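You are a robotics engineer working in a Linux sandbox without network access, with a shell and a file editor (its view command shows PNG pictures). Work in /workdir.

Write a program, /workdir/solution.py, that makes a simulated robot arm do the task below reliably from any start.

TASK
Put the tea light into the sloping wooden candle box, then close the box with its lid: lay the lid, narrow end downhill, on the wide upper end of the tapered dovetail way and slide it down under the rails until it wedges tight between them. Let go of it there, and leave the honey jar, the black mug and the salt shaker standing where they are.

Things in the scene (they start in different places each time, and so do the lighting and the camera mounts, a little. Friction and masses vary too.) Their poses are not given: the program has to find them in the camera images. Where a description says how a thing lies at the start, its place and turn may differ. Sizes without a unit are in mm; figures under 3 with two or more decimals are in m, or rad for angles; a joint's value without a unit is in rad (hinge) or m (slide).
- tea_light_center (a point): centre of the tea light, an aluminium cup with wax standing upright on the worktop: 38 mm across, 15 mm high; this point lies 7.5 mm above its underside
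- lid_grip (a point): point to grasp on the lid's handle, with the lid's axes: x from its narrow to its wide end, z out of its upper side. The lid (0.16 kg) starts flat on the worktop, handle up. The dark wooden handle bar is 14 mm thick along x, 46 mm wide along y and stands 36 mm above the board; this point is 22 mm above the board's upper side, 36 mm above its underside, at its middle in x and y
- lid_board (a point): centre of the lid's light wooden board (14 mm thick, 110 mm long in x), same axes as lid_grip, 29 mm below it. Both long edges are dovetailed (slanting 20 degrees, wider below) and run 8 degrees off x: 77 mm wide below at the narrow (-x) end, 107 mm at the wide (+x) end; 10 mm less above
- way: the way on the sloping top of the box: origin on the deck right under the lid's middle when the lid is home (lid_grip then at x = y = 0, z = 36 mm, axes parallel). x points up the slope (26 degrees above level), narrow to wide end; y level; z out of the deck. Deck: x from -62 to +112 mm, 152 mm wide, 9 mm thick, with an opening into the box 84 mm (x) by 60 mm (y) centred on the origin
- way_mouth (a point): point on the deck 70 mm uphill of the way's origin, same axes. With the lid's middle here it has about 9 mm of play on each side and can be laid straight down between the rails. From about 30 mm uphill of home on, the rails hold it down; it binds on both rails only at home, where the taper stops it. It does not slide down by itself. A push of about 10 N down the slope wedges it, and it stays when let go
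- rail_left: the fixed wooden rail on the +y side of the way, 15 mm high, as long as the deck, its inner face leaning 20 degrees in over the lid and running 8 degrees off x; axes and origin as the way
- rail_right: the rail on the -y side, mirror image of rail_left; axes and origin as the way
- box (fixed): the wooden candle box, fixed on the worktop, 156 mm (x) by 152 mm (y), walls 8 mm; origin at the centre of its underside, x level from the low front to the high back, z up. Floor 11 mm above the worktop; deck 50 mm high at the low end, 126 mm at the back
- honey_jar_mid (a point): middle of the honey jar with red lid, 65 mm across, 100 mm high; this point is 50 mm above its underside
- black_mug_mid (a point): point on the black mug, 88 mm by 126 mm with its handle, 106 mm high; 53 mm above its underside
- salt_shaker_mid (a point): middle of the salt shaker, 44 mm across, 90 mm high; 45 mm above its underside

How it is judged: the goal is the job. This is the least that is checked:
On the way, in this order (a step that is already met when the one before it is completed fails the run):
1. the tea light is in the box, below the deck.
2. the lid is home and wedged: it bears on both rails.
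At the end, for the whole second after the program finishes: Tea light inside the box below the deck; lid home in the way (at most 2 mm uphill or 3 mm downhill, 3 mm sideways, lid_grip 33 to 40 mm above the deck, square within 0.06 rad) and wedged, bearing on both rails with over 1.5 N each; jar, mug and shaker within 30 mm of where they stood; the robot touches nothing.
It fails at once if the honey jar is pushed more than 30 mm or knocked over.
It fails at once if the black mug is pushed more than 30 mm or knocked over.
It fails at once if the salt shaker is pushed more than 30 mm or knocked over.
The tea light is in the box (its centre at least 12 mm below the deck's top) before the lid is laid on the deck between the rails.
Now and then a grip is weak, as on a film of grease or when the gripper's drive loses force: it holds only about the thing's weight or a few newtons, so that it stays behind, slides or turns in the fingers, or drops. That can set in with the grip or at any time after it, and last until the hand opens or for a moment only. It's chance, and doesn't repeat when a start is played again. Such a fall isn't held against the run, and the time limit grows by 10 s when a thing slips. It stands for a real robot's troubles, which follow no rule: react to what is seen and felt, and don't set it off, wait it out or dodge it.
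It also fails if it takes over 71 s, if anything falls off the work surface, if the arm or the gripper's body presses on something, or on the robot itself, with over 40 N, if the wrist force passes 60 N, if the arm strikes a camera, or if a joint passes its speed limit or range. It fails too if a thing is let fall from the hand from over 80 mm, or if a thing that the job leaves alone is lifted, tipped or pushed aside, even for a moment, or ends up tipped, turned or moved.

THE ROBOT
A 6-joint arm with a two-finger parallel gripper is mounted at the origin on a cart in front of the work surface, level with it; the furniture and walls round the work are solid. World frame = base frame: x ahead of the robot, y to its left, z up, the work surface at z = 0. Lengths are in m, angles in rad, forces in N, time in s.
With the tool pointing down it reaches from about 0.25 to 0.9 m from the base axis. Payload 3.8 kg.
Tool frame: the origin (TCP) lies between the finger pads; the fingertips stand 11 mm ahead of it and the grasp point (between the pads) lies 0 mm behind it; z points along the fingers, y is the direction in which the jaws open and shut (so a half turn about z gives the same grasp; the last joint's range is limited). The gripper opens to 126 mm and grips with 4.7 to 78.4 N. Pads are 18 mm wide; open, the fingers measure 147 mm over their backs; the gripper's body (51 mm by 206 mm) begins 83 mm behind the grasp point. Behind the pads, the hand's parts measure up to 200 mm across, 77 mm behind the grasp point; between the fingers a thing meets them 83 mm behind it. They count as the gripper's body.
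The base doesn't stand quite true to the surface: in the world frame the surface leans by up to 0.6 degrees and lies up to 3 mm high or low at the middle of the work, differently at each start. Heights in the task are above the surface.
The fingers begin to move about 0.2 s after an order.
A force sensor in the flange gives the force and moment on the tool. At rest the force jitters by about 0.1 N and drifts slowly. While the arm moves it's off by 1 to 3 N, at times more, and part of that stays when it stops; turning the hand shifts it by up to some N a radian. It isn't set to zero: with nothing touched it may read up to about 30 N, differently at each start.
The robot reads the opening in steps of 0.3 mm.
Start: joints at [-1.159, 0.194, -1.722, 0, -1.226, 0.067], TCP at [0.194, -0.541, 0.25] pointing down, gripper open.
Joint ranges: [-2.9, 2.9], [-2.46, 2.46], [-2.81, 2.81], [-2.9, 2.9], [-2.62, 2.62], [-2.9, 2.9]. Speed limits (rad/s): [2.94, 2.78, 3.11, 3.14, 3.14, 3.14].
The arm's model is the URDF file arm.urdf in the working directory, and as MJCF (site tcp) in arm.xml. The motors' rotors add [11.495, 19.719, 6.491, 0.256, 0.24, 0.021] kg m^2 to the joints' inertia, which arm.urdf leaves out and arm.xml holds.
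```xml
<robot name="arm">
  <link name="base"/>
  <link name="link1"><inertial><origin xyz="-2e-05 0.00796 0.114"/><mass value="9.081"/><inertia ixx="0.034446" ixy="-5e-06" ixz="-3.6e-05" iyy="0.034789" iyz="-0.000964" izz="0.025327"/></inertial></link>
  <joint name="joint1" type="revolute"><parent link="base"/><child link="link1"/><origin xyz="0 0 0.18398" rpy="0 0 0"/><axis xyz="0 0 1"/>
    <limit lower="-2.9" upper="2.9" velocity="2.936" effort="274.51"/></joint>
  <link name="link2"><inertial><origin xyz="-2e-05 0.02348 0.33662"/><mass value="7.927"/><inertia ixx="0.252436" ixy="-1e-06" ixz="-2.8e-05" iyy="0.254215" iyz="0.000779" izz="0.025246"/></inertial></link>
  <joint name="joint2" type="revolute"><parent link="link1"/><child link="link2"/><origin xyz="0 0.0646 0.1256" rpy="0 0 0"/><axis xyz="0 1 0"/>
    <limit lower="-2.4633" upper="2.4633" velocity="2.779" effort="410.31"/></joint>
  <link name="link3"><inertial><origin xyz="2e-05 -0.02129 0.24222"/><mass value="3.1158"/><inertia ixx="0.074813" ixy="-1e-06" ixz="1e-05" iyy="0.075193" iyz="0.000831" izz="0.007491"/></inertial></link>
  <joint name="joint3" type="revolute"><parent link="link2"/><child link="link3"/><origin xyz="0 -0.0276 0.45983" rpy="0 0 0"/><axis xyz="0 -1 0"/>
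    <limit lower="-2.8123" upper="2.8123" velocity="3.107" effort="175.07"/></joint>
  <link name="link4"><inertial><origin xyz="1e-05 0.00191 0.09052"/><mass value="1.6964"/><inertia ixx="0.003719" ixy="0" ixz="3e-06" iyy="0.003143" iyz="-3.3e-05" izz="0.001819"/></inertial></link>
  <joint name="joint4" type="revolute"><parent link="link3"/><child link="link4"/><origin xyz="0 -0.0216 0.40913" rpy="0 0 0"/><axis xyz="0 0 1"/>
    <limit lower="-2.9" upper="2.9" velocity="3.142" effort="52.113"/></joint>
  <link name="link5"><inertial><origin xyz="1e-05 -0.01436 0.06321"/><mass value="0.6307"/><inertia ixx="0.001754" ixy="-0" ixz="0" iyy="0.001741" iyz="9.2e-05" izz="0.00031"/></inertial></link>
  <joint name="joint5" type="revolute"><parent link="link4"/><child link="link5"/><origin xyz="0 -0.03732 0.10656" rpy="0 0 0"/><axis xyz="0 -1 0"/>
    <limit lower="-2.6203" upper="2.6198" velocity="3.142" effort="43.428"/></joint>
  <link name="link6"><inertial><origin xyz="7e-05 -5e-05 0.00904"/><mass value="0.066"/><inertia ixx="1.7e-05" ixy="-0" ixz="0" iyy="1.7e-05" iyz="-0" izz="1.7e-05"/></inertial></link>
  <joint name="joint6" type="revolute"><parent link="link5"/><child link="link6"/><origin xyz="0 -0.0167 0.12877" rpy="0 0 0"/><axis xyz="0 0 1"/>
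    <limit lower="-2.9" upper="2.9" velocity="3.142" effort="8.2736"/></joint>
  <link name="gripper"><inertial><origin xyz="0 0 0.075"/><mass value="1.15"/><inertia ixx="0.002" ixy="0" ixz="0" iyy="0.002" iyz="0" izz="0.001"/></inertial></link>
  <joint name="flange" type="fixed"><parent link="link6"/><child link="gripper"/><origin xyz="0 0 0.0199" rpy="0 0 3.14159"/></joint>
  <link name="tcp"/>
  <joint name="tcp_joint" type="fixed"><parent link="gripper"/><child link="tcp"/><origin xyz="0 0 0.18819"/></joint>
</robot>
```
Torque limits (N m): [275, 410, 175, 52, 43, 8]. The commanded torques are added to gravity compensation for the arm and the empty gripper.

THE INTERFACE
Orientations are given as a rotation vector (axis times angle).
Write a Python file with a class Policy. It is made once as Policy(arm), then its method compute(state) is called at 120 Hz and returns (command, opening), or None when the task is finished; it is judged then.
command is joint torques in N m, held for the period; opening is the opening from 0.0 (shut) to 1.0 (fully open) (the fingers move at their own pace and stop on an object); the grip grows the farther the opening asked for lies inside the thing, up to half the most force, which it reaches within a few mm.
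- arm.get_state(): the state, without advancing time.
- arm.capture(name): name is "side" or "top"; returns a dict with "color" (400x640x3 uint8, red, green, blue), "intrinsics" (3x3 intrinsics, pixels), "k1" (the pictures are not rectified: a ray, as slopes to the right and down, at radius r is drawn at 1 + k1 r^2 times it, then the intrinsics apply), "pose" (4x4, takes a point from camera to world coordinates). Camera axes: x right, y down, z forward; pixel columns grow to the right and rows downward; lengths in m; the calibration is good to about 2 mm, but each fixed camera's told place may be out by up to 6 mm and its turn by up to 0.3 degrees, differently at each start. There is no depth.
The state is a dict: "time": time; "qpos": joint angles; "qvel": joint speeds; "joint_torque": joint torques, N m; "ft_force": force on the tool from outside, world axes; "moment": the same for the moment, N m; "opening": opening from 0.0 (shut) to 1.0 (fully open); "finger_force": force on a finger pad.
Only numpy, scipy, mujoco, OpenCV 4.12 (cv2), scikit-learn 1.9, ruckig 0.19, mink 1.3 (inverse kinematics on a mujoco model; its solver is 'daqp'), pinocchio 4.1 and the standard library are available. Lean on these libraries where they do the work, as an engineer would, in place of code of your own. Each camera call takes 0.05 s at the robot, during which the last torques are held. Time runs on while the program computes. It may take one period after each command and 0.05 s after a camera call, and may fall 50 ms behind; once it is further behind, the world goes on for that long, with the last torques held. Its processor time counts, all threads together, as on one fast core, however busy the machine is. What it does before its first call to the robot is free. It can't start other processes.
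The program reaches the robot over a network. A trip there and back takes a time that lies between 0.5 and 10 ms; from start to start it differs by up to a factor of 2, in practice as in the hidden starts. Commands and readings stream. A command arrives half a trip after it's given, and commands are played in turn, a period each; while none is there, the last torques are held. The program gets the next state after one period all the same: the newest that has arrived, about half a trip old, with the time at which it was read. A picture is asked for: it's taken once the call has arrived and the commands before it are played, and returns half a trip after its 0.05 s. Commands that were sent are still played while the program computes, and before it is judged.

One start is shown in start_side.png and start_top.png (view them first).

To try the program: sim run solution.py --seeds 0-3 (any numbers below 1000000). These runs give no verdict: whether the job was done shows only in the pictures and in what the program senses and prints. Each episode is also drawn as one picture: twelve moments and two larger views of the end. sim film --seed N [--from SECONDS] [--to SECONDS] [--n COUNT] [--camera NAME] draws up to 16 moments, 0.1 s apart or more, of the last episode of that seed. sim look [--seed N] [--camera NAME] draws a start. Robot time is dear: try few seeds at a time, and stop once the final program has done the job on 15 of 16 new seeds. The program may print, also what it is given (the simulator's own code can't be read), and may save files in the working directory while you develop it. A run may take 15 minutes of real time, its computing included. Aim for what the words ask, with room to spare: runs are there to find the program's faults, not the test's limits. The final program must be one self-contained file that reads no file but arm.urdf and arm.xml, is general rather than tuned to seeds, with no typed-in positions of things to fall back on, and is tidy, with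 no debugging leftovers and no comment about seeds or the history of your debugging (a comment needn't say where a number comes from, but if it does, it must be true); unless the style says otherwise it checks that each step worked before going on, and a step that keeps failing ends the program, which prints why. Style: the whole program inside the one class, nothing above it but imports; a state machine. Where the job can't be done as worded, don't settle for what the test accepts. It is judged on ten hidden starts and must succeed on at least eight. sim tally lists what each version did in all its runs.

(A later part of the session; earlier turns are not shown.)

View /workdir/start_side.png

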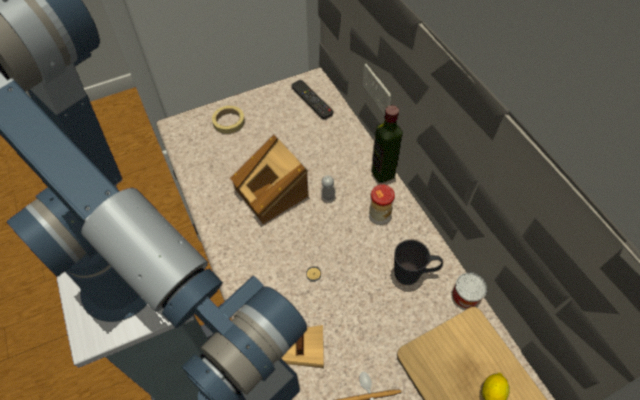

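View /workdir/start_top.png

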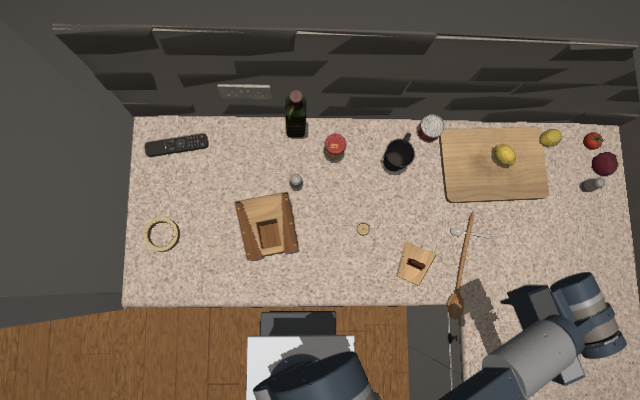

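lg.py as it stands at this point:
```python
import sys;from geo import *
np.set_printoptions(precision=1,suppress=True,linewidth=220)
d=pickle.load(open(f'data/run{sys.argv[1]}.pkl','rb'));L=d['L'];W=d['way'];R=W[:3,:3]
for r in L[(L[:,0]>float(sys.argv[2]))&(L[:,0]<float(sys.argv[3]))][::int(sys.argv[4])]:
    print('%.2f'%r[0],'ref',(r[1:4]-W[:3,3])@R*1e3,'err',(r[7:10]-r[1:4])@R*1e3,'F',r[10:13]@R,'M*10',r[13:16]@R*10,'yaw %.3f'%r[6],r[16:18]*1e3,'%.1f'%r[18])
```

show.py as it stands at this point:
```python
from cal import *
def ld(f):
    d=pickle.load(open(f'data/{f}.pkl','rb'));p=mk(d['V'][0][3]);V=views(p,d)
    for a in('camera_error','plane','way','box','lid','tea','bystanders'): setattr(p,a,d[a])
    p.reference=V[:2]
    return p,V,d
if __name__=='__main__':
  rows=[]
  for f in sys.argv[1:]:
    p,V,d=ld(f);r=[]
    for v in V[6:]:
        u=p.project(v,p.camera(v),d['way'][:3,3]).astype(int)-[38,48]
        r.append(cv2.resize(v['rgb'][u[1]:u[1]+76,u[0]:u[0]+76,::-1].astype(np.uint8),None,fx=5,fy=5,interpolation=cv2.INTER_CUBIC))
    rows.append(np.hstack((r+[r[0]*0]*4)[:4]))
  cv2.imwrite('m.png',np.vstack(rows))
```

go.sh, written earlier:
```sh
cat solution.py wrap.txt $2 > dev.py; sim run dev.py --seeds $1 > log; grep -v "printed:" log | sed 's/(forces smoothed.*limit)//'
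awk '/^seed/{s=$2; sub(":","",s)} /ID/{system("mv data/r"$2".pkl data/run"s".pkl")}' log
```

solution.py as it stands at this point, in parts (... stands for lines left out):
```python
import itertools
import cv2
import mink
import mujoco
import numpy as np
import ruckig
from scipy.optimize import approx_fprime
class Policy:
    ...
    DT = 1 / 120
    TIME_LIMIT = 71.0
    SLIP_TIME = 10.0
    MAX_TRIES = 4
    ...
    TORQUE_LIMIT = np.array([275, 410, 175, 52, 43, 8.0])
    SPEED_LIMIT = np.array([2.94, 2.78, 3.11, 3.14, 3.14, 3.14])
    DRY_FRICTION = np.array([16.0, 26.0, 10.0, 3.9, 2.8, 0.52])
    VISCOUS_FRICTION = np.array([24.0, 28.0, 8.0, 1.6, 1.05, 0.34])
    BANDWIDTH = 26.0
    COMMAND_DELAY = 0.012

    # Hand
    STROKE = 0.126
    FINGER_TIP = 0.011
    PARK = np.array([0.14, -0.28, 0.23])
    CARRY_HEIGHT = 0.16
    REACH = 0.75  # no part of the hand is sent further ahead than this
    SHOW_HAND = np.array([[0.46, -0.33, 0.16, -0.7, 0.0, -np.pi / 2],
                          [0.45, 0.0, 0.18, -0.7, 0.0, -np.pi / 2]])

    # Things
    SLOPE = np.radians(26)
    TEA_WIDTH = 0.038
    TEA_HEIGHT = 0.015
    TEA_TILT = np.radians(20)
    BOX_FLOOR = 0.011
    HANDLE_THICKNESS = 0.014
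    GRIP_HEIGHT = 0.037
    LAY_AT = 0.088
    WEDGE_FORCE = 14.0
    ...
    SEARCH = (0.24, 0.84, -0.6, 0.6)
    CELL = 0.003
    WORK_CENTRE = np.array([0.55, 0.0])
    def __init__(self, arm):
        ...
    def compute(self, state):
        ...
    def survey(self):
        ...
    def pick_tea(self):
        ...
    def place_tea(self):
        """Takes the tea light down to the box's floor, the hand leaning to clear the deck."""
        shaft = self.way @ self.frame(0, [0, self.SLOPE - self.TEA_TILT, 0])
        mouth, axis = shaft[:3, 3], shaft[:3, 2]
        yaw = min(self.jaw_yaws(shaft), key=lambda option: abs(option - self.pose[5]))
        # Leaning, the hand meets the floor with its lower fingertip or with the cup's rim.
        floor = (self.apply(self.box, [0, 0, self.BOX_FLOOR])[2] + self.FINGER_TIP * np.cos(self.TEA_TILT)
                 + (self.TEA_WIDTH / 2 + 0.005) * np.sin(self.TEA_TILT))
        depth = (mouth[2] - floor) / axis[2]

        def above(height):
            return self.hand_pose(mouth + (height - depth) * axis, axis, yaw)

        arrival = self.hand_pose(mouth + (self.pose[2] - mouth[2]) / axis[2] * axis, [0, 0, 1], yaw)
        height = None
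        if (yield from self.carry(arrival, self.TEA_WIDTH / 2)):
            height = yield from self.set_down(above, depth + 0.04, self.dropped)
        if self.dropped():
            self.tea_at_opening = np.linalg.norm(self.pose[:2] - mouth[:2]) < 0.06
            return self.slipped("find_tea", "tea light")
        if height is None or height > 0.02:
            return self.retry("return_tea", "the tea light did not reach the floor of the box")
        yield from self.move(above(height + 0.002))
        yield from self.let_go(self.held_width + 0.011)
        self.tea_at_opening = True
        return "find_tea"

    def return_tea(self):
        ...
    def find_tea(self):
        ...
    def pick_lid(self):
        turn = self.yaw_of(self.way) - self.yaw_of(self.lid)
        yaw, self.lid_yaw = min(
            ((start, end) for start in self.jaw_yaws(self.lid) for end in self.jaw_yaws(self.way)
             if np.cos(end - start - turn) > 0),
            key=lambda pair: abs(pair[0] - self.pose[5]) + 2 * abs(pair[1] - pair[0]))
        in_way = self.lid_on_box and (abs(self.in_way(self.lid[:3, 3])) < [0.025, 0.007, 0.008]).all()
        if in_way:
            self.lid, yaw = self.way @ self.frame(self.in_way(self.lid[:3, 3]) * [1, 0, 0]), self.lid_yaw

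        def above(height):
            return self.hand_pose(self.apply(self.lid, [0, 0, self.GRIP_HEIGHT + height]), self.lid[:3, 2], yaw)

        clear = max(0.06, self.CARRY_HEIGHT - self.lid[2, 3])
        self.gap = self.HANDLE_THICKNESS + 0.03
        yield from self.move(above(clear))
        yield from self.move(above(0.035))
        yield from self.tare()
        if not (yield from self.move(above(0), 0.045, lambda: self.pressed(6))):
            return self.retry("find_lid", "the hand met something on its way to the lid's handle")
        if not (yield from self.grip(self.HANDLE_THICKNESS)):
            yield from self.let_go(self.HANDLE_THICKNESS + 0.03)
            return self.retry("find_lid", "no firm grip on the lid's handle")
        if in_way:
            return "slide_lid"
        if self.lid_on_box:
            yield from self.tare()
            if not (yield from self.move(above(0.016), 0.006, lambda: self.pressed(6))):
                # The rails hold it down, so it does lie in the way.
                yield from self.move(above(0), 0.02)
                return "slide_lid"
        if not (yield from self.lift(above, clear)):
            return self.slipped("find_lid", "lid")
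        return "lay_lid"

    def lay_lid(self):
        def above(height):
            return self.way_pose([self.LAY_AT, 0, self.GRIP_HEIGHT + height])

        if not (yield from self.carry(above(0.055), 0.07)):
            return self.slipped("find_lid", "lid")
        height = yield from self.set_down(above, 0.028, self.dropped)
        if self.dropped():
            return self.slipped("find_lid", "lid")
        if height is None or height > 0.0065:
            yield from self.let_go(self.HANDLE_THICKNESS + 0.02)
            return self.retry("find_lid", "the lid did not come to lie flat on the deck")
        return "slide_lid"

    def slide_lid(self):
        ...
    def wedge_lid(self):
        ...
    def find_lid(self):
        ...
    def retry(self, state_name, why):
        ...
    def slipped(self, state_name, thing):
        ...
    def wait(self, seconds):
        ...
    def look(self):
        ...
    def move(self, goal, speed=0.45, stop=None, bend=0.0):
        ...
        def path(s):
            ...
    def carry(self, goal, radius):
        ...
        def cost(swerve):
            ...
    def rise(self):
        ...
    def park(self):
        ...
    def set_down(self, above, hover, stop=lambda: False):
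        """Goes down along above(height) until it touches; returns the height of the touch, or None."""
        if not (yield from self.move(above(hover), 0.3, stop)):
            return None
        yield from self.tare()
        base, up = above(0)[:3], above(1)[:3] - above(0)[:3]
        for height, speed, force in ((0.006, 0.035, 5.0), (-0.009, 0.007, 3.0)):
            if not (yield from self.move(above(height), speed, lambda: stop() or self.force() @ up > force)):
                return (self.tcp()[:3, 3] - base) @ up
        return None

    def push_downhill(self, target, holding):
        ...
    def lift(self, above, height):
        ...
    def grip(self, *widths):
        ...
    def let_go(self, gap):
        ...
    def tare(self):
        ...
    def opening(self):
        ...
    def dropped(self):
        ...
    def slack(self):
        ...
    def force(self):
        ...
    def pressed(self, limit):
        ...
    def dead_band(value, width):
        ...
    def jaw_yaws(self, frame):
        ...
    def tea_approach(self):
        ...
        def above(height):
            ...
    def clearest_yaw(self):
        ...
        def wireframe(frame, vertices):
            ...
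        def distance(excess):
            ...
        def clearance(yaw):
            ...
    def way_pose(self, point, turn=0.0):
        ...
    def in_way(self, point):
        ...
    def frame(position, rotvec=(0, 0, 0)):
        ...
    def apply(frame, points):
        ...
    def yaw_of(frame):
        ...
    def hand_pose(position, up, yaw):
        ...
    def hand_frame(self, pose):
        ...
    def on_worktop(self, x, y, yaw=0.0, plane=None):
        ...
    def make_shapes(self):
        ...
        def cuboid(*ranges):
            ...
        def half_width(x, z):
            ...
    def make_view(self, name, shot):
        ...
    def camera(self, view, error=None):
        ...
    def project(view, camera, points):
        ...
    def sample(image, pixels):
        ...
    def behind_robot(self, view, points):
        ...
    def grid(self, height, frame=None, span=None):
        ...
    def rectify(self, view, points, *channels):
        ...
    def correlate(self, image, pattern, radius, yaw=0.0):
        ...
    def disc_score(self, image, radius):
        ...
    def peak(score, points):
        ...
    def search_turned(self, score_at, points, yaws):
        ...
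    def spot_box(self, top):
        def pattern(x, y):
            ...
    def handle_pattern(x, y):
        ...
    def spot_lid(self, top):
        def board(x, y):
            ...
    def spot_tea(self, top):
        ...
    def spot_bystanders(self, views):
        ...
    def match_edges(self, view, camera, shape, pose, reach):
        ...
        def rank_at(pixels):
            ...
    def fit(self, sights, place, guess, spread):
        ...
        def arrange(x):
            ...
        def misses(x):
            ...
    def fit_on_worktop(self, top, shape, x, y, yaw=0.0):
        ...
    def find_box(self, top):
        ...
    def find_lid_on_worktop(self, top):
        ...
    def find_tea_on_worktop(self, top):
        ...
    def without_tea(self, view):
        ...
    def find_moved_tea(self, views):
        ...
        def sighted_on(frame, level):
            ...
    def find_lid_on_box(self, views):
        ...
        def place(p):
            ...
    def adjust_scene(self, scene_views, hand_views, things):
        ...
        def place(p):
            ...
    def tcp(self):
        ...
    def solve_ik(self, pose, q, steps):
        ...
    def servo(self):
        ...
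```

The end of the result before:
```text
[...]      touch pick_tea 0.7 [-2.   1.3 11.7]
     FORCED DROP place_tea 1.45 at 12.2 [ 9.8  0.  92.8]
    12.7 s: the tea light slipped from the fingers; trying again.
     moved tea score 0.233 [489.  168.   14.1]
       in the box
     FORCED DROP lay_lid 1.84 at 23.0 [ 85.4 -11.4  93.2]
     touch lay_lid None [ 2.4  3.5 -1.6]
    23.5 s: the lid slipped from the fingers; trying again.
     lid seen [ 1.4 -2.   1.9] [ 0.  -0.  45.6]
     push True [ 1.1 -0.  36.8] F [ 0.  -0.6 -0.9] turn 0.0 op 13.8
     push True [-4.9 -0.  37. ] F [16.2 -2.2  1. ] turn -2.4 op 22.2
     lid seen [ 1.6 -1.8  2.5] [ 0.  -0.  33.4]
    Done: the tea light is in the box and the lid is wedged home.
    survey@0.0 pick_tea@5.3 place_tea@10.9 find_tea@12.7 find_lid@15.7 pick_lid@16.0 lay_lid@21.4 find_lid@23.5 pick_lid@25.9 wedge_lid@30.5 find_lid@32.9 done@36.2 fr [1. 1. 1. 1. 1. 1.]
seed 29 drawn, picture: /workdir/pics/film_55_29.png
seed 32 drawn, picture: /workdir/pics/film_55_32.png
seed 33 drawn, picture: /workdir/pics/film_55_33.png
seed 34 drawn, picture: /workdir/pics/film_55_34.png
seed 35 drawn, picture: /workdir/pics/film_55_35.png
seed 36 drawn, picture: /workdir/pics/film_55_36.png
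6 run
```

```bash
cd /workdir; python lg.py 32 46.75 47.3 2 | cut -c1-200; python - <<'E'
from show import *
p,V,d=ld('run29');print(p.spot_lid(V[-2]))
cv2.imwrite('m.png',np.hstack([cv2.resize(v['rgb'][100:300,170:420,::-1].astype(np.uint8),None,fx=3.5,fy=3.5,interpolation=cv2.INTER_CUBIC) for v in V[-2:]]))
E
```

View /workdir/m.png

```text
46.76 ref [88.  -0.  60.1] err [0.  0.1 0.5] F [ 0.6 -0.8 -0.1] M*10 [ 0.1 -0.  -0.2] yaw 1.600 [ 0.  13.8] 39.2
46.77 ref [88.  -0.  59.5] err [0.1 0.  0.5] F [ 0.7 -0.6 -0.3] M*10 [ 0.  -0.  -0.3] yaw 1.600 [ 0.  13.8] 39.2
46.79 ref [88.  -0.  58.9] err [0.2 0.  0.5] F [ 0.6 -0.2 -0.3] M*10 [-0.1 -0.1 -0.2] yaw 1.600 [ 0.  13.8] 39.2
46.81 ref [88.  -0.  58.4] err [0.2 0.  0.5] F [ 0.9 -0.3  0.5] M*10 [-0.2 -0.5 -0.2] yaw 1.600 [ 0. 14.] 1.3
46.83 ref [88.  -0.  57.8] err [0.3 0.  0.5] F [ 1.4 -0.2  1.4] M*10 [-0.  -0.7 -0.3] yaw 1.600 [ 0.  14.6] 0.3
46.84 ref [88.  -0.  57.2] err [0.3 0.  0.5] F [ 1.4 -0.2  1.5] M*10 [ 0.  -1.  -0.3] yaw 1.600 [ 0.  14.9] 0.2
46.86 ref [88.  -0.  56.6] err [0.3 0.  0.5] F [1.7 0.1 1.7] M*10 [ 0.  -1.3 -0.4] yaw 1.600 [ 0.  15.2] 0.1
46.88 ref [88. -0. 56.] err [0.3 0.  0.5] F [1.7 1.5 0.1] M*10 [ 1.   5.2 -0.2] yaw 1.600 [ 0.  15.5] 6.5
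46.89 ref [88.  -0.  55.4] err [ 0.1 -0.1  0.4] F [ 2.  -1.1  2.1] M*10 [-1.4 -1.1 -0. ] yaw 1.600 [ 0.  15.5] 0.0
46.91 ref [88.  -0.  54.9] err [ 0.2 -0.   0.5] F [0.5 0.2 1.9] M*10 [ 0.1  1.  -0.4] yaw 1.600 [ 0.  15.5] 1.0
46.92 ref [88.  -0.  54.3] err [ 0.1 -0.   0.4] F [1.5 0.3 1.9] M*10 [ 0.3 -0.8 -0.4] yaw 1.600 [ 0.  15.5] 0.0
46.94 ref [88.  -0.  53.7] err [0.2 0.  0.5] F [1.7 0.3 2.3] M*10 [ 0.2 -1.1 -0.4] yaw 1.600 [ 0.  15.8] 0.4
46.96 ref [88.  -0.  53.1] err [ 0.2 -0.   0.5] F [1.3 0.3 3.1] M*10 [ 0.   0.4 -0.4] yaw 1.600 [ 0.  15.5] 0.8
46.98 ref [88.   0.  52.5] err [ 0.  -0.1  0.4] F [ 0.8 -0.2  3.3] M*10 [-0.2  1.2 -0.3] yaw 1.600 [ 0. 14.] 0.8
46.99 ref [88. -0. 52.] err [ 0.2 -0.1  0.7] F [-5.7 -0.4 36.7] M*10 [-1.1 14.9 -0.2] yaw 1.600 [ 0.  13.5] 39.3
47.01 ref [88.   0.  51.8] err [ 0.2 -0.1  0.7] F [-10.    0.1  57.4] M*10 [-0.5 25.2 -0.3] yaw 1.600 [ 0.  13.5] 39.3
47.02 ref [88.   0.  51.8] err [ 0.2 -0.1  0.6] F [-8.3  0.9 64. ] M*10 [ 0.9 21.2 -0.1] yaw 1.600 [ 0.  13.5] 39.3
47.04 ref [88.   0.  51.8] err [ 0.2 -0.1  0.6] F [-5.9  1.7 58.7] M*10 [ 2.5 15.3 -0.1] yaw 1.600 [34.  13.5] 39.3
47.06 ref [88.   0.  51.8] err [ 0.2 -0.1  0.6] F [-5.7  1.6 58. ] M*10 [ 2.8 15.  -0.1] yaw 1.600 [34.  13.5] 39.3
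47.08 ref [88.   0.  51.8] err [ 0.2 -0.1  0.6] F [-5.3  1.8 57.1] M*10 [ 3.  14.2 -0.1] yaw 1.600 [34.  13.5] 39.3
47.09 ref [88.   0.  51.8] err [ 0.2 -0.1  0.6] F [-5.4  1.9 56.9] M*10 [ 3.  14.2 -0.1] yaw 1.600 [34.  13.5] 39.3
47.11 ref [88.   0.  51.8] err [ 0.2 -0.1  0.6] F [-5.3  2.  56.9] M*10 [ 3. 14. -0.] yaw 1.600 [34.  13.5] 39.3
47.12 ref [88.   0.  51.8] err [ 0.2 -0.1  0.6] F [-5.3  1.8 57.1] M*10 [ 3.1 14.  -0.1] yaw 1.600 [34.  13.5] 39.3
47.14 ref [88.   0.  51.8] err [ 0.2 -0.1  0.6] F [-5.2  1.8 57. ] M*10 [ 3.1 14.1 -0.1] yaw 1.600 [34.  13.5] 39.3
47.16 ref [88.   0.  51.8] err [ 0.2 -0.1  0.6] F [-5.1  1.9 57. ] M*10 [ 3.1 14.  -0.2] yaw 1.600 [34.  13.5] 39.3
47.17 ref [88.   0.  51.8] err [ 0.2 -0.1  0.6] F [-5.2  1.8 57. ] M*10 [ 3.  14.  -0.1] yaw 1.600 [34.  13.5] 39.3
47.19 ref [88.   0.  51.8] err [ 0.2 -0.1  0.6] F [-5.3  1.7 57. ] M*10 [ 3.1 14.  -0.1] yaw 1.600 [34.  13.5] 39.3
47.21 ref [88.   0.  51.8] err [ 0.2 -0.1  0.6] F [-5.2  1.8 56.8] M*10 [ 3.1 14.  -0.2] yaw 1.600 [34.  13.5] 39.3
47.23 ref [88.   0.  51.8] err [ 0.2 -0.1  0.6] F [-5.3  1.7 57. ] M*10 [ 3.1 14.  -0.1] yaw 1.600 [34.  13.5] 39.3
47.24 ref [88.   0.  51.8] err [ 0.1 -0.1  0.5] F [-2.7  2.  40.6] M*10 [ 2.8  9.2 -0.2] yaw 1.600 [34.  13.8] 5.8
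47.26 ref [88.   0.  51.8] err [-0.5 -0.3  0. ] F [ 1.   0.7 15. ] M*10 [ 1.1  1.5 -0.3] yaw 1.600 [34.  15.2] 0.0
47.27 ref [88.   0.  51.8] err [-0.7 -0.4 -0. ] F [-0.6 -0.3  5.5] M*10 [-0.2  1.4 -0.3] yaw 1.600 [34.  17.3] 0.0
47.29 ref [88.   0.  51.8] err [-0.2 -0.2  0.2] F [ 1.3 -0.4  3.8] M*10 [-0.  -0.9 -0.3] yaw 1.600 [34.  19.6] 0.0
(np.float32(0.60065347), array([0.45, 0.1 , 0.01]), np.float64(0.0))
```

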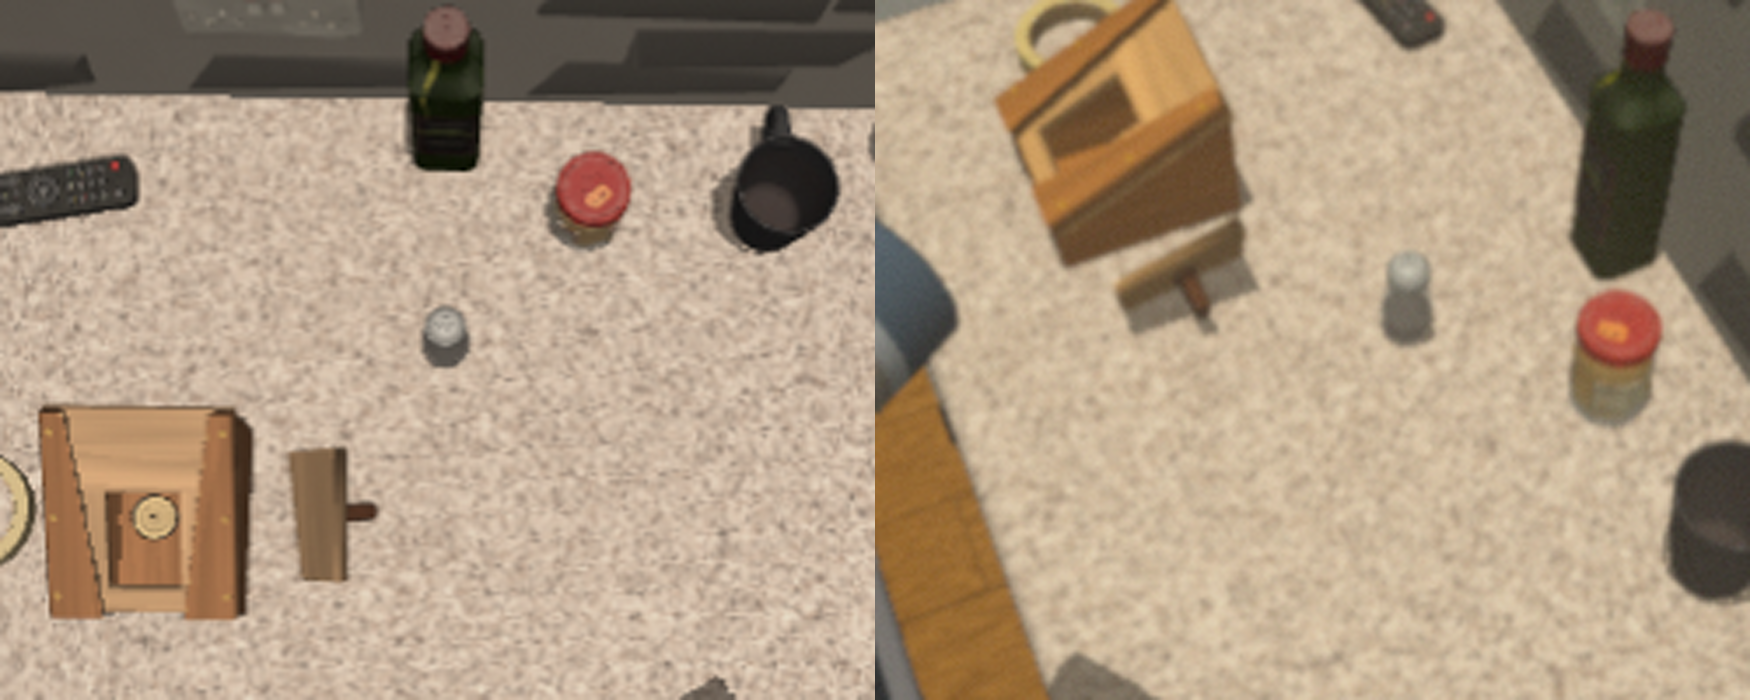

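```bash
cd /workdir; python - <<'E'
s=open('solution.py').read()
def rep(a,b):
    global s
    assert s.count(a)==1,a
    s=s.replace(a,b)
rep("((0.006, 0.035, 5.0), (-0.009, 0.007, 3.0))","((0.005, self.FEEL_SPEED, 4.0), (-0.009, self.TOUCH_SPEED, 3.0))")
rep("self.move(above(0), 0.045,","self.move(above(0), self.FEEL_SPEED,")
rep("self.move(above(0.035))","self.move(above(0.032))")
rep("self.move(above(0.016), 0.006,","self.move(above(0.016), self.TOUCH_SPEED,")
rep("self.move(above(0), 0.02)","self.move(above(0), self.FEEL_SPEED)")
rep("depth + 0.04, self.dropped","depth + 0.028, self.dropped")
rep("set_down(above, 0.028, self.dropped)","set_down(above, 0.035, self.dropped)")
rep("    CARRY_HEIGHT =","    FEEL_SPEED = 0.018  # where it might meet something; the arm is heavy and the contacts are hard\n    TOUCH_SPEED = 0.007  # where it is meant to\n    CARRY_HEIGHT =")
rep("""                return (self.tcp()[:3, 3] - base) @ up
""","""                touch = (self.tcp()[:3, 3] - base) @ up
                yield from self.move(above(touch + 0.0003))
                return touch
""")
open('solution.py','w').write(s)
E
cat > pull.txt <<'E'
B2=Policy
class Policy(B2):
    def find_lid(s):
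        r=yield from super().find_lid()
        if r!='done': return r
        yield from s.wait(1.5);s.gap=.03
        yield from s.move(s.way_pose([0,0,.1]));yield from s.move(s.way_pose([0,0,.07]));yield from s.move(s.way_pose([0,0,.03]),.03);yield from s.tare()
        F=[]
        for _ in s.move(s.way_pose([.014,0,.03]),.004):
            yield;F.append(s.force()@s.way[:3,0])
        print(' PULL peak %.1f end %.1f'%(min(F),np.mean(F[-40:-20])));return 'done'
E
bash go.sh 40-42 pull.txt; cat solution.py
```

```text
seed 40: ran (53.54 s, 0.38 s of it while the program computed)
  peaks : {'wrist_N': 16.03, 'joint_speed': 0.61}
    KEY 30898316 support {'hand': 0.99, 'box': 0.88, 'lid': 0.87, 'tea': 1.0} cam [-2.6 -3.7 -2.6  2.7 -3.2 -0.5] [-2.1  1.7 -3.9 -2.3 -1.8 -2.2] plane [ 3.1 -2.1  1.2]
     touch pick_tea 0.6 [0.1 0.1 0.3]
     grip 35.7 ff 38.9
     touch place_tea -2.4 [-0.3 -0.2  1.5]
     moved tea score 0.169 [540.  147.   15.3]
       in the box
     grip 13.8 ff 39.2
     touch lay_lid -1.2 [-1.5  0.7  2.1]
     push True [ 3.7  2.6 36.4] F [1.6 2.4 3.1] turn 5.1 op 13.8
     push True [-5.4  2.6 36.4] F [13.6  1.3 -1.6] turn 1.6 op 22.2
     lid seen [ 2.2 -1.2  2.9] [-0.   0.  54.9]
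    Done: the tea light is in the box and the lid is wedged home.
     PULL peak -7.5 end -1.6
    survey@0.0 pick_tea@5.4 place_tea@11.9 find_tea@20.9 find_lid@24.4 pick_lid@24.8 lay_lid@30.9 slide_lid@35.7 wedge_lid@38.1 find_lid@40.7 done@52.2 fr [1. 1. 1. 1. 1. 1.]
seed 41: ran (55.35 s, 0.34 s of it while the program computed)
  peaks : {'wrist_N': 14.57, 'joint_speed': 0.61}
    KEY 30423894 support {'hand': 0.97, 'box': 0.95, 'lid': 0.91, 'tea': 1.0} cam [ 0.9 -2.6 -1.8  1.7 -1.  -0.6] [-0.2 -2.4 -0.8  0.7  0.4  1.3] plane [-0.2  1.9 -0.9]
     touch pick_tea 5.1 [-0.3  0.1  0.1]
     grip 36.6 ff 39.2
     touch place_tea -0.3 [-0.8  0.2  1.2]
     moved tea score 0.201 [582.  276.   11.6]
       in the box
     grip 13.8 ff 39.2
     touch lay_lid -3.5 [-0.4 -0.1  0.7]
     push True [ 4.  -0.9 33.7] F [ 3.8 -4.2  2.5] turn 0.0 op 13.8
     push True [-5.6 -0.9 33.7] F [13.3  2.1 -2.9] turn -1.4 op 22.2
     lid seen [-0.6 -0.8 -2. ] [-0.   0.  14.3]
    Done: the tea light is in the box and the lid is wedged home.
     PULL peak -10.0 end -1.6
    survey@0.0 pick_tea@5.3 place_tea@11.2 find_tea@20.4 find_lid@23.7 pick_lid@24.1 lay_lid@30.5 slide_lid@36.5 wedge_lid@38.8 find_lid@41.3 done@54.0 fr [1. 1. 1. 1. 1. 1.]
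seed 42: ran (49.98 s, 0.23 s of it while the program computed)
  peaks : {'wrist_N': 16.13, 'joint_speed': 0.6}
    KEY 30082310 support {'hand': 0.99, 'box': 0.74, 'lid': 0.99, 'tea': 1.0} cam [-0.3  1.   0.5 -0.9 -2.2  0.1] [-0.6  1.4 -4.5 -2.1 -0.3  0.6] plane [ 0.5 -0.1  0.2]
     touch pick_tea 2.4 [ 0.9 -0.7 -0. ]
     grip 36.0 ff 39.2
     touch place_tea 3.9 [-2.   0.5  1.5]
     moved tea score 0.131 [558.  162.   12.5]
       in the box
     grip 13.8 ff 39.2
     touch lay_lid 3.9 [-0.1  0.4  1.4]
     push True [ 3.8 -0.6 40.8] F [ 2.4 -2.   1.7] turn -3.9 op 13.8
     push True [-5.3 -0.9 40.7] F [15.8 -1.6 -1.1] turn -0.3 op 22.2
     lid seen [ 0.4 -0.9  2.6] [  0.    0.  -25.5]
    Done: the tea light is in the box and the lid is wedged home.
     PULL peak -9.5 end -1.6
    survey@0.0 pick_tea@5.3 place_tea@11.1 find_tea@18.0 find_lid@21.1 pick_lid@21.5 lay_lid@27.2 slide_lid@32.3 wedge_lid@34.6 find_lid@37.2 done@48.7 fr [1. 1. 1. 1. 1. 1.]
seed 40 drawn, picture: /workdir/pics/film_58_40.png
seed 41 drawn, picture: /workdir/pics/film_58_41.png
seed 42 drawn, picture: /workdir/pics/film_58_42.png
3 run
import itertools

import cv2
import mink
import mujoco
import numpy as np
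import ruckig
from scipy.optimize import approx_fprime


class Policy:
    """Puts the tea light into the candle box and wedges the lid in its dovetail way.

    A state machine: each state is a generator that yields once per control period
    and returns the name of the next state.

    A hand pose is [x, y, z, tilt_x, tilt_y, yaw]: the hand points down, is turned by
    the (unwrapped) yaw and then tilted by the rotation vector (tilt_x, tilt_y, 0).
    Poses of things and cameras are 4x4 matrices.
    """

    DT = 1 / 120
    TIME_LIMIT = 71.0
    SLIP_TIME = 10.0
    MAX_TRIES = 4

    # Arm
    TORQUE_LIMIT = np.array([275, 410, 175, 52, 43, 8.0])
    SPEED_LIMIT = np.array([2.94, 2.78, 3.11, 3.14, 3.14, 3.14])
    DRY_FRICTION = np.array([16.0, 26.0, 10.0, 3.9, 2.8, 0.52])
    VISCOUS_FRICTION = np.array([24.0, 28.0, 8.0, 1.6, 1.05, 0.34])
    BANDWIDTH = 26.0
    COMMAND_DELAY = 0.012

    # Hand
    STROKE = 0.126
    FINGER_TIP = 0.011
    PARK = np.array([0.14, -0.28, 0.23])
    FEEL_SPEED = 0.018  # where it might meet something; the arm is heavy and the contacts are hard
    TOUCH_SPEED = 0.007  # where it is meant to
    CARRY_HEIGHT = 0.16
    REACH = 0.75  # no part of the hand is sent further ahead than this
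    SHOW_HAND = np.array([[0.46, -0.33, 0.16, -0.7, 0.0, -np.pi / 2],
                          [0.45, 0.0, 0.18, -0.7, 0.0, -np.pi / 2]])

    # Things
    SLOPE = np.radians(26)
    TEA_WIDTH = 0.038
    TEA_HEIGHT = 0.015
    TEA_TILT = np.radians(20)
    BOX_FLOOR = 0.011
    HANDLE_THICKNESS = 0.014
    GRIP_HEIGHT = 0.037
    LAY_AT = 0.088
    WEDGE_FORCE = 14.0

    # Patch of the worktop that is searched (x and y range) and its resolution
    SEARCH = (0.24, 0.84, -0.6, 0.6)
    CELL = 0.003
    WORK_CENTRE = np.array([0.55, 0.0])

    def __init__(self, arm):
        self.arm = arm
        self.model = mujoco.MjModel.from_xml_path("arm.xml")
        self.data = mujoco.MjData(self.model)
        self.ik = mink.Configuration(self.model)
        self.ik_task = mink.FrameTask("tcp", "site", position_cost=1.0, orientation_cost=0.3)
        self.way_in_box = self.frame(
            [-0.078 + 0.062 * np.cos(self.SLOPE), 0, 0.05 + 0.062 * np.sin(self.SLOPE)],
            [0, -self.SLOPE, 0])
        self.shapes = self.make_shapes()
        self.camera_error = {"top": np.zeros(6), "side": np.zeros(6)}
        self.plane = np.zeros(3)  # worktop height at WORK_CENTRE, and its slopes in x and y
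        self.box = self.way = self.lid = self.tea = None
        self.bystanders = []
        self.reference = []
        self.lid_yaw = 0.0
        self.held_width = 0.0
        self.tea_at_opening = False
        self.wedged = False
        self.lid_on_box = False
        self.tries = {}
        self.deadline = self.TIME_LIMIT

        self.state = arm.get_state()
        self.q_ref = self.state["qpos"].copy()
        self.v_ref = np.zeros(6)
        self.friction = 0.9 * self.DRY_FRICTION
        self.integral = np.zeros(6)
        self.resting = False
        tcp = self.tcp()
        self.pose = self.hand_pose(tcp[:3, 3], -tcp[:3, 2], np.arctan2(tcp[1, 0], tcp[0, 0]))
        self.gap = self.STROKE
        self.wrench = np.r_[self.state["ft_force"], self.state["moment"]]
        self.wrench_zero = self.wrench.copy()

        self.state_name = "survey"
        self.activity = self.survey()

    def compute(self, state):
        self.state = state
        self.wrench += 0.4 * (np.r_[state["ft_force"], state["moment"]] - self.wrench)
        if state["time"] > self.deadline - 0.5:
            print(f"Stopped: out of time in step '{self.state_name}'.")
            return None
        while True:
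            try:
                next(self.activity)
                return self.servo(), self.gap / self.STROKE
            except StopIteration as transition:
                self.state_name = transition.value
                if self.state_name in ("done", "failed"):
                    return None
                self.activity = getattr(self, self.state_name)()

    # ------------------------------------------------------------------ states

    def survey(self):
        """Finds everything, then shows the hand to both cameras to correct their poses."""
        yield from self.park()
        views = yield from self.look()
        things = {"box": self.find_box(views[0]), "lid": self.find_lid_on_worktop(views[0]),
                  "tea": self.find_tea_on_worktop(views[0])}
        missing = [name for name, spot in things.items() if spot is None]
        if missing:
            return self.retry("survey", f"cannot see the {' and '.join(missing)}")

        hand_views = []
        for pose in self.SHOW_HAND:
            yield from self.move(pose)
            hand_views += yield from self.look()
        poses, support = self.adjust_scene(views, hand_views, things)
        if min(support.values()) < 0.4:
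            return self.retry("survey", f"the {min(support, key=support.get)} does not match its model")
        self.box, self.lid, self.tea = poses["box"], poses["lid"], poses["tea"]
        self.way = self.box @ self.way_in_box
        self.bystanders = self.spot_bystanders(views)
        self.reference = [self.without_tea(view) for view in views]
        return "pick_tea"

    def pick_tea(self):
        above, clear, hover = self.tea_approach()
        self.tea_at_opening = False
        self.gap = self.TEA_WIDTH + 0.024
        yield from self.move(above(clear))
        height = yield from self.set_down(above, hover)
        if height is None or height > 0.009:
            return self.retry("find_tea", "the fingers did not get down beside the tea light")
        yield from self.move(above(height + 0.0015))
        if not (yield from self.grip(self.TEA_WIDTH - 0.001, self.TEA_HEIGHT)):
            yield from self.let_go(self.TEA_WIDTH + 0.024)
            return self.retry("find_tea", "no firm grip on the tea light")
        if not (yield from self.lift(above, clear)):
            return self.slipped("find_tea", "tea light")
        return "place_tea"

    def place_tea(self):
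        """Takes the tea light down to the box's floor, the hand leaning to clear the deck."""
        shaft = self.way @ self.frame(0, [0, self.SLOPE - self.TEA_TILT, 0])
        mouth, axis = shaft[:3, 3], shaft[:3, 2]
        yaw = min(self.jaw_yaws(shaft), key=lambda option: abs(option - self.pose[5]))
        # Leaning, the hand meets the floor with its lower fingertip or with the cup's rim.
        floor = (self.apply(self.box, [0, 0, self.BOX_FLOOR])[2] + self.FINGER_TIP * np.cos(self.TEA_TILT)
                 + (self.TEA_WIDTH / 2 + 0.005) * np.sin(self.TEA_TILT))
        depth = (mouth[2] - floor) / axis[2]

        def above(height):
            return self.hand_pose(mouth + (height - depth) * axis, axis, yaw)

        arrival = self.hand_pose(mouth + (self.pose[2] - mouth[2]) / axis[2] * axis, [0, 0, 1], yaw)
        height = None
        if (yield from self.carry(arrival, self.TEA_WIDTH / 2)):
            height = yield from self.set_down(above, depth + 0.028, self.dropped)
        if self.dropped():
            self.tea_at_opening = np.linalg.norm(self.pose[:2] - mouth[:2]) < 0.06
            return self.slipped("find_tea", "tea light")
        if height is None or height > 0.02:
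            return self.retry("return_tea", "the tea light did not reach the floor of the box")
        yield from self.move(above(height + 0.002))
        yield from self.let_go(self.held_width + 0.011)
        self.tea_at_opening = True
        return "find_tea"

    def return_tea(self):
        """Puts the tea light back where it was picked up, to start afresh."""
        yield from self.rise()
        above, clear, hover = self.tea_approach()
        if (yield from self.carry(above(clear), self.TEA_WIDTH / 2)):
            yield from self.set_down(above, hover, self.dropped)
        yield from self.let_go(self.TEA_WIDTH + 0.024)
        return "survey"

    def find_tea(self):
        """Looks whether the tea light is in the box and, if it is not, where it is."""
        yield from self.park()
        views = yield from self.look()
        spot = self.find_tea_on_worktop(views[0])
        if spot is not None:
            self.tea = self.on_worktop(*spot)
            return "pick_tea"
        place, frame = self.find_moved_tea(views)
        if place == "in the box":
            return "find_lid"
        if place is None and self.tea_at_opening:
            print("The tea light left the fingers at the opening and is nowhere outside: the deck hides it.")
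            return "find_lid"
        if place is None:
            return self.retry("find_tea", "cannot see the tea light")
        self.tea = frame
        return "pick_tea"

    def pick_lid(self):
        turn = self.yaw_of(self.way) - self.yaw_of(self.lid)
        yaw, self.lid_yaw = min(
            ((start, end) for start in self.jaw_yaws(self.lid) for end in self.jaw_yaws(self.way)
             if np.cos(end - start - turn) > 0),
            key=lambda pair: abs(pair[0] - self.pose[5]) + 2 * abs(pair[1] - pair[0]))
        in_way = self.lid_on_box and (abs(self.in_way(self.lid[:3, 3])) < [0.025, 0.007, 0.008]).all()
        if in_way:
            self.lid, yaw = self.way @ self.frame(self.in_way(self.lid[:3, 3]) * [1, 0, 0]), self.lid_yaw

        def above(height):
            return self.hand_pose(self.apply(self.lid, [0, 0, self.GRIP_HEIGHT + height]), self.lid[:3, 2], yaw)

        clear = max(0.06, self.CARRY_HEIGHT - self.lid[2, 3])
        self.gap = self.HANDLE_THICKNESS + 0.03
        yield from self.move(above(clear))
        yield from self.move(above(0.032))
        yield from self.tare()
        if not (yield from self.move(above(0), self.FEEL_SPEED, lambda: self.pressed(6))):
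            return self.retry("find_lid", "the hand met something on its way to the lid's handle")
        if not (yield from self.grip(self.HANDLE_THICKNESS)):
            yield from self.let_go(self.HANDLE_THICKNESS + 0.03)
            return self.retry("find_lid", "no firm grip on the lid's handle")
        if in_way:
            return "slide_lid"
        if self.lid_on_box:
            yield from self.tare()
            if not (yield from self.move(above(0.016), self.TOUCH_SPEED, lambda: self.pressed(6))):
                # The rails hold it down, so it does lie in the way.
                yield from self.move(above(0), self.FEEL_SPEED)
                return "slide_lid"
        if not (yield from self.lift(above, clear)):
            return self.slipped("find_lid", "lid")
        return "lay_lid"

    def lay_lid(self):
        def above(height):
            return self.way_pose([self.LAY_AT, 0, self.GRIP_HEIGHT + height])

        if not (yield from self.carry(above(0.055), 0.07)):
            return self.slipped("find_lid", "lid")
        height = yield from self.set_down(above, 0.035, self.dropped)
        if self.dropped():
            return self.slipped("find_lid", "lid")
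        if height is None or height > 0.0065:
            yield from self.let_go(self.HANDLE_THICKNESS + 0.02)
            return self.retry("find_lid", "the lid did not come to lie flat on the deck")
        return "slide_lid"

    def slide_lid(self):
        """Slides the lid down the way, pressing it lightly on the deck and yielding to the rails."""
        yield from self.push_downhill(6.0, holding=True)
        if self.dropped():
            yield from self.let_go(self.HANDLE_THICKNESS + 0.02)
            return self.slipped("find_lid", "lid")
        return "wedge_lid"

    def wedge_lid(self):
        """Pushes the lid tight with one finger, which leaves it free to square up between the rails."""
        yield from self.let_go(self.HANDLE_THICKNESS + 0.008)
        yield from self.tare()
        tight = yield from self.push_downhill(self.WEDGE_FORCE, holding=False)
< truncated lines 326-732 >
...ints = self.grid(0.095)
        tint, = self.rectify(top, points, "tint")
        return self.search_turned(lambda yaw: self.correlate(tint, pattern, 0.11, yaw),
                                  points, np.radians(np.arange(-90, 91, 7.5)))

    @staticmethod
    def handle_pattern(x, y):
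        return (abs(x) < 0.009) & (abs(y) < 0.025)

    def spot_lid(self, top):
        def board(x, y):
            return (abs(x) < 0.055) & (abs(y) < 0.045 + 0.14 * x)

        points = self.grid(0.01)
        tint, = self.rectify(top, points, "tint")
        dark, = self.rectify(top, self.grid(0.035), "dark")
        return self.search_turned(
            lambda yaw: (0.7 * self.correlate(tint, board, 0.075, yaw)
                         + 0.3 * self.correlate(dark, self.handle_pattern, 0.033, yaw)),
            points, np.radians(np.arange(0, 360, 10)))

    def spot_tea(self, top):
        points = self.grid(0.014)
        tint, light = self.rectify(top, points, "tint", "light")
        # Wax is about as bright as the worktop around it, unlike other round, warm things.
        contrast = cv2.blur(light, (7, 7)) - cv2.blur(light, (21, 21))
        return self.peak(self.disc_score(tint, 0.018) - np.maximum(abs(contrast) - 0.2, 0), points)

    def spot_bystanders(self, views):
        """Jar, mug and shaker as (x, y, radius, height), from discs that match in both views."""
        found = []
        for cues, level, disc, radius, height in (
                ({"red": 1}, 0.1, 0.032, 0.035, 0.1),
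                ({"light": -1}, 0.07, 0.045, 0.075, 0.106),
                ({"tint": -1, "light": -1}, 0.045, 0.022, 0.025, 0.09)):
            points = self.grid(level)
            score = sum(sign * self.disc_score(self.rectify(view, points, channel)[0], disc)
                        for view in views for channel, sign in cues.items())
            for x, y, taken, _ in found:
                score[np.hypot(points[..., 0] - x, points[..., 1] - y) < 0.6 * taken + disc] = -np.inf
            found.append((*self.peak(score, points)[1][:2], radius, height))
        return found

    def match_edges(self, view, camera, shape, pose, reach):
        """Searches across the outline of a shape for the edges in the picture.

        Returns outline points (in the shape's frame), the outline's normals in the picture,
        the pixels found and the edges' strengths.
        """
        hulls = []
        for vertices, rank in self.shapes[shape]:
            pixels = self.project(view, camera, self.apply(pose, vertices))
            order = cv2.convexHull(pixels.astype(np.float32), returnPoints=False).ravel()
            sides = np.roll(pixels[order], -1, 0) - pixels[order]
            lengths = np.linalg.norm(sides, axis=1)
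            normals = sides[:, ::-1] * [1, -1] / lengths[:, None]
            hulls.append((vertices[order], pixels[order], normals, lengths, rank))

        def rank_at(pixels):
            ranks = np.zeros(len(pixels))
            for _, corners, normals, _, rank in hulls:
                inside = (pixels @ normals.T < (corners * normals).sum(1)).all(1)
                ranks[inside] = np.nan if rank is None else rank
            return ranks

        points, across = [], []
        for vertices, _, normals, lengths, _ in hulls:
            for a, b, normal, length in zip(vertices, np.roll(vertices, -1, 0), normals, lengths):
                count = max(1, int(length / 2.5))
                points.extend(a + np.outer((np.arange(count) + 0.5) / count, b - a))
                across.extend([normal] * count)
        points, across = np.array(points), np.array(across)
        world = self.apply(pose, points)
        pixels = self.project(view, camera, world)
        step = rank_at(pixels + 0.3 * across) - rank_at(pixels - 0.3 * across)
        wide_step = rank_at(pixels + 1.5 * across) - rank_at(pixels - 1.5 * across)
        keep = step * wide_step > 0
        if shape != "hand":
            keep &= ~self.behind_robot(view, world)
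        points, across, pixels, step = points[keep], across[keep], pixels[keep], step[keep]
        if not keep.any():
            return points, across, pixels, step

        offsets = np.arange(-reach, reach + 0.05, 0.1)
        line = pixels[:, None] + offsets[:, None] * across[:, None]
        image = view[{"hand": "rgb", "handle": "dark"}.get(shape, "tint")]
        change = self.sample(image, line + 0.8 * across[:, None]) - self.sample(image, line - 0.8 * across[:, None])
        if shape == "hand":
            strength = np.linalg.norm(change, axis=-1) / 50
        else:
            strength = change * np.sign(step)[:, None] / 0.15
        strength = cv2.GaussianBlur(strength.astype(np.float32), (0, 0), sigmaX=3, sigmaY=0.6)
        best = strength.argmax(1)
        rows = np.arange(len(best))
        strength = np.clip(strength[rows, best], 0, 1) * (best > 0) * (best < len(offsets) - 1)
        return points, across, line[rows, best], strength

    def fit(self, sights, place, guess, spread):
        """Fits parameters to the edges of sights, a list of (view, shape).

        place(parameters) gives the pose of every shape and camera; spread is how far
        each parameter may be from its guess. Returns the parameters and, per shape,
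        the share of its outline that is borne out by the pictures.
        """
        def arrange(x):
            poses = place(x)
            return [(view, poses[view["name"]], shape, view["hand"] if shape == "hand" else poses[shape])
                    for view, shape in sights]

        def misses(x):
            return np.concatenate([
                ((self.project(view, camera, self.apply(pose, points)) - pixels) * across).sum(1)
                for (view, camera, _, pose), (points, across, pixels, _) in zip(arrange(x), matches)])

        x = np.array(guess, float)
        for reach in (6, 4, 2.5, 1.5, 1.5):
            matches = [self.match_edges(view, camera, shape, pose, reach)
                       for view, camera, shape, pose in arrange(x)]
            strength = np.concatenate([match[3] for match in matches])
            jacobian = approx_fprime(x, misses, 1e-6).reshape(-1, len(x)) * spread
            miss, change = misses(x), np.zeros(len(x))
            for scale in (reach, reach / 2, reach / 3):
                weight = strength / np.hypot(1, (miss + jacobian @ change) / scale)
                change = np.linalg.lstsq(np.r_[jacobian * weight[:, None], np.eye(len(x))],
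                                         np.r_[-miss * weight, (guess - x) / spread], rcond=None)[0]
            x += change * spread
        agrees = (abs(misses(x)) < 0.8) & (strength > 0.4)
        owner = np.concatenate([[shape] * len(match[3]) for (_, shape), match in zip(sights, matches)])
        return x, {shape: agrees[owner == shape].sum() / max(1, (owner == shape).sum()) for _, shape in sights}

    def fit_on_worktop(self, top, shape, x, y, yaw=0.0):
        """Refines the place of a thing that stands on the worktop; returns ([x, y, yaw], support)."""
        found, support = self.fit([(top, shape)], lambda p: {shape: self.on_worktop(*p), "top": self.camera(top)},
                                  np.array([x, y, yaw]), np.array([0.02, 0.02, 1e-4 if shape == "tea" else 0.2]))
        return found, support[shape]

    def find_box(self, top):
        score, point, yaw = self.spot_box(top)
        return self.fit_on_worktop(top, "box", *point[:2], yaw)[0] if score > 0.7 else None

    def find_lid_on_worktop(self, top):
        score, point, yaw = self.spot_lid(top)
        if score < 0.75:
            return None
        found, support = max((self.fit_on_worktop(top, "lid", *point[:2], yaw + flip) for flip in (0, np.pi)),
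                             key=lambda result: result[1])
        return found if support > 0.65 else None

    def find_tea_on_worktop(self, top):
        score, point = self.spot_tea(top)
        return self.fit_on_worktop(top, "tea", *point[:2])[0] if score > 0.85 else None

    def without_tea(self, view):
        """The view with the tea light painted over in the worktop's colour."""
        centre = self.project(view, self.camera(view), self.apply(self.tea, [0, 0, 0.01]))
        rows, columns = np.indices(view["tint"].shape)
        distance = np.hypot(columns - centre[0], rows - centre[1])
        ring = (distance > 10) & (distance < 18)
        return {**view, **{channel: np.where(distance < 10, np.median(view[channel][ring]), view[channel])
                           for channel in ("tint", "red")}}

    def find_moved_tea(self, views):
        """Finds the tea light, either way up, as a small patch that has changed colour since the survey.

        Returns what it lies on and its frame there, or (None, None).
        """
        points = self.grid(0.012)
        changes = []
        for view, reference in zip(views, self.reference):
            change = (np.dstack(self.rectify(view, points, "tint", "red"))
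                      - np.dstack(self.rectify(reference, points, "tint", "red")))
            blob = cv2.GaussianBlur(change, (0, 0), 3.5) - cv2.GaussianBlur(change, (0, 0), 10)
            changes.append(np.linalg.norm(blob, axis=-1) * ~self.behind_robot(view, points))
        score, point = self.peak((changes[0] + np.minimum(*changes) / 2) * (points[..., 0] < self.REACH - 0.03), points)
        if score < (0.06 if self.tea_at_opening else 0.035):
            return None, None

        def sighted_on(frame, level):
            eye, seen = self.apply(np.linalg.inv(frame), [self.camera(views[0])[:3, 3], point])
            x, y, _ = eye + (seen - eye) * (level + 0.012 - eye[2]) / (seen[2] - eye[2])
            return x, abs(y), frame @ self.frame([x, y, level])

        x, y, _ = sighted_on(self.way, -0.012)
        if abs(x) < 0.04 and y < 0.03:
            return "in the box", None
        x, y, frame = sighted_on(self.way, 0)
        if -0.062 < x < 0.112 and y < 0.076:
            return "on the box", frame if y < 0.04 + 0.14 * x else sighted_on(self.way, 0.015)[2]
        x, y, frame = sighted_on(self.lid, 0.014)
        if abs(x) < 0.055 and y < 0.041 + 0.14 * x:
            return "on the lid", frame
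        return "on the worktop", self.on_worktop(*point[:2])

    def find_lid_on_box(self, views):
        """Pose of the lid if it lies on the deck or on the rails, where only its handle stands out."""
        points = self.grid(0.036, self.way, (-0.1, 0.15, -0.11, 0.11))
        dark, = self.rectify(views[0], points, "dark")
        before, = self.rectify(self.reference[0], points, "dark")
        changed = cv2.blur(abs(dark - before), (15, 15)) > 0.2 * before.std()
        score, point, yaw = self.search_turned(
            lambda yaw: changed * self.correlate(dark, self.handle_pattern, 0.033, yaw),
            points, np.radians(np.arange(-80, 81, 10)))
        cameras = {view["name"]: self.camera(view) for view in views}

        def place(p):
            return {"handle": self.way @ self.frame(p[:3], [0, 0, p[3]]), **cameras}

        p, support = self.fit([(view, "handle") for view in views], place,
                              np.r_[self.in_way(point)[:2], 0.004, yaw], np.array([0.01, 0.01, 0.008, 0.2]))
        return place(p)["handle"] if score > 0.7 and support["handle"] > 0.55 else None

    def adjust_scene(self, scene_views, hand_views, things):
        """Fits both cameras, the worktop and the things together, anchored on the robot's hand."""
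        def place(p):
            poses = {"top": self.camera(hand_views[0], p[:6]), "side": self.camera(hand_views[1], p[6:12])}
            for shape, spot in zip(things, p[15:].reshape(-1, 3)):
                poses[shape] = self.on_worktop(*spot, plane=p[12:15])
            return poses

        # The side camera's blur shifts the tint edges of the box's dark walls, so they are left out.
        sights = [(view, "hand") for view in hand_views] + [
            (view, shape) for view in scene_views for shape in things if (view["name"], shape) != ("side", "box")]
        camera_spread = [0.0035] * 3 + [0.003] * 3
        thing_spread = [[0.02, 0.02, 1e-4 if shape == "tea" else 0.1] for shape in things]
        p, support = self.fit(sights, place, np.r_[np.zeros(15), np.ravel(list(things.values()))],
                              np.r_[camera_spread, camera_spread, 0.003, 0.005, 0.005, np.ravel(thing_spread)])
        self.camera_error = {"top": p[:6], "side": p[6:12]}
        self.plane = p[12:15]
        return place(p), support

    # ------------------------------------------------------------------ arm control

    def tcp(self):
        self.data.qpos[:] = self.state["qpos"]
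        mujoco.mj_kinematics(self.model, self.data)
        matrix = self.frame(self.data.site_xpos[0])
        matrix[:3, :3] = self.data.site_xmat[0].reshape(3, 3)
        return matrix

    def solve_ik(self, pose, q, steps):
        self.ik.update(q)
        self.ik_task.set_target(mink.SE3.from_matrix(self.hand_frame(pose)))
        for _ in range(steps):
            self.ik.integrate_inplace(mink.solve_ik(self.ik, [self.ik_task], 1.0, "daqp", damping=1e-7, limits=[]), 1.0)
        return self.ik.q

    def servo(self):
        """Computed torque with feed-forward of the joint friction, which it learns as it moves."""
        q_ref = self.solve_ik(self.pose, self.q_ref, 1)
        v_ref = (q_ref - self.q_ref) / self.DT
        a_ref = np.clip((v_ref - self.v_ref) / self.DT, -12, 12)
        self.q_ref, self.v_ref = q_ref, v_ref
        if self.resting:
            return np.zeros(6)

        model, data = self.model, self.data
        data.qpos[:], data.qvel[:] = self.state["qpos"], 0
        mujoco.mj_forward(model, data)
        gravity = data.qfrc_bias.copy()
        data.qvel[:] = v_ref
        mujoco.mj_forward(model, data)
        inertia = np.zeros((6, 6))
        mujoco.mj_fullM(model, data, inertia)

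        error = q_ref - v_ref * self.COMMAND_DELAY - self.state["qpos"]
        error_rate = v_ref - a_ref * self.COMMAND_DELAY - self.state["qvel"]
        feedback = inertia @ (self.BANDWIDTH ** 2 * error + 1.5 * self.BANDWIDTH * error_rate)
        moving = np.sign(v_ref) * (abs(v_ref) > 0.05)
        self.friction = np.clip(self.friction + 3 * self.DT * moving * feedback,
                                0.4 * self.DRY_FRICTION, 1.8 * self.DRY_FRICTION)
        self.integral += self.DT * (3 * feedback - 1.0 * self.integral) * (moving == 0)
        self.integral = np.clip(self.integral * (1 - 0.05 * abs(moving)),
                                -0.4 * self.DRY_FRICTION, 0.4 * self.DRY_FRICTION)
        slip = 0.75 * np.tanh((v_ref + 10 * error) / 0.008) + 0.25 * np.tanh(v_ref / 0.008)
        friction = self.friction * slip + self.VISCOUS_FRICTION * v_ref
        torque = inertia @ a_ref + data.qfrc_bias - gravity + feedback + friction + self.integral
        return np.clip(torque, -0.8 * self.TORQUE_LIMIT, 0.8 * self.TORQUE_LIMIT)
```

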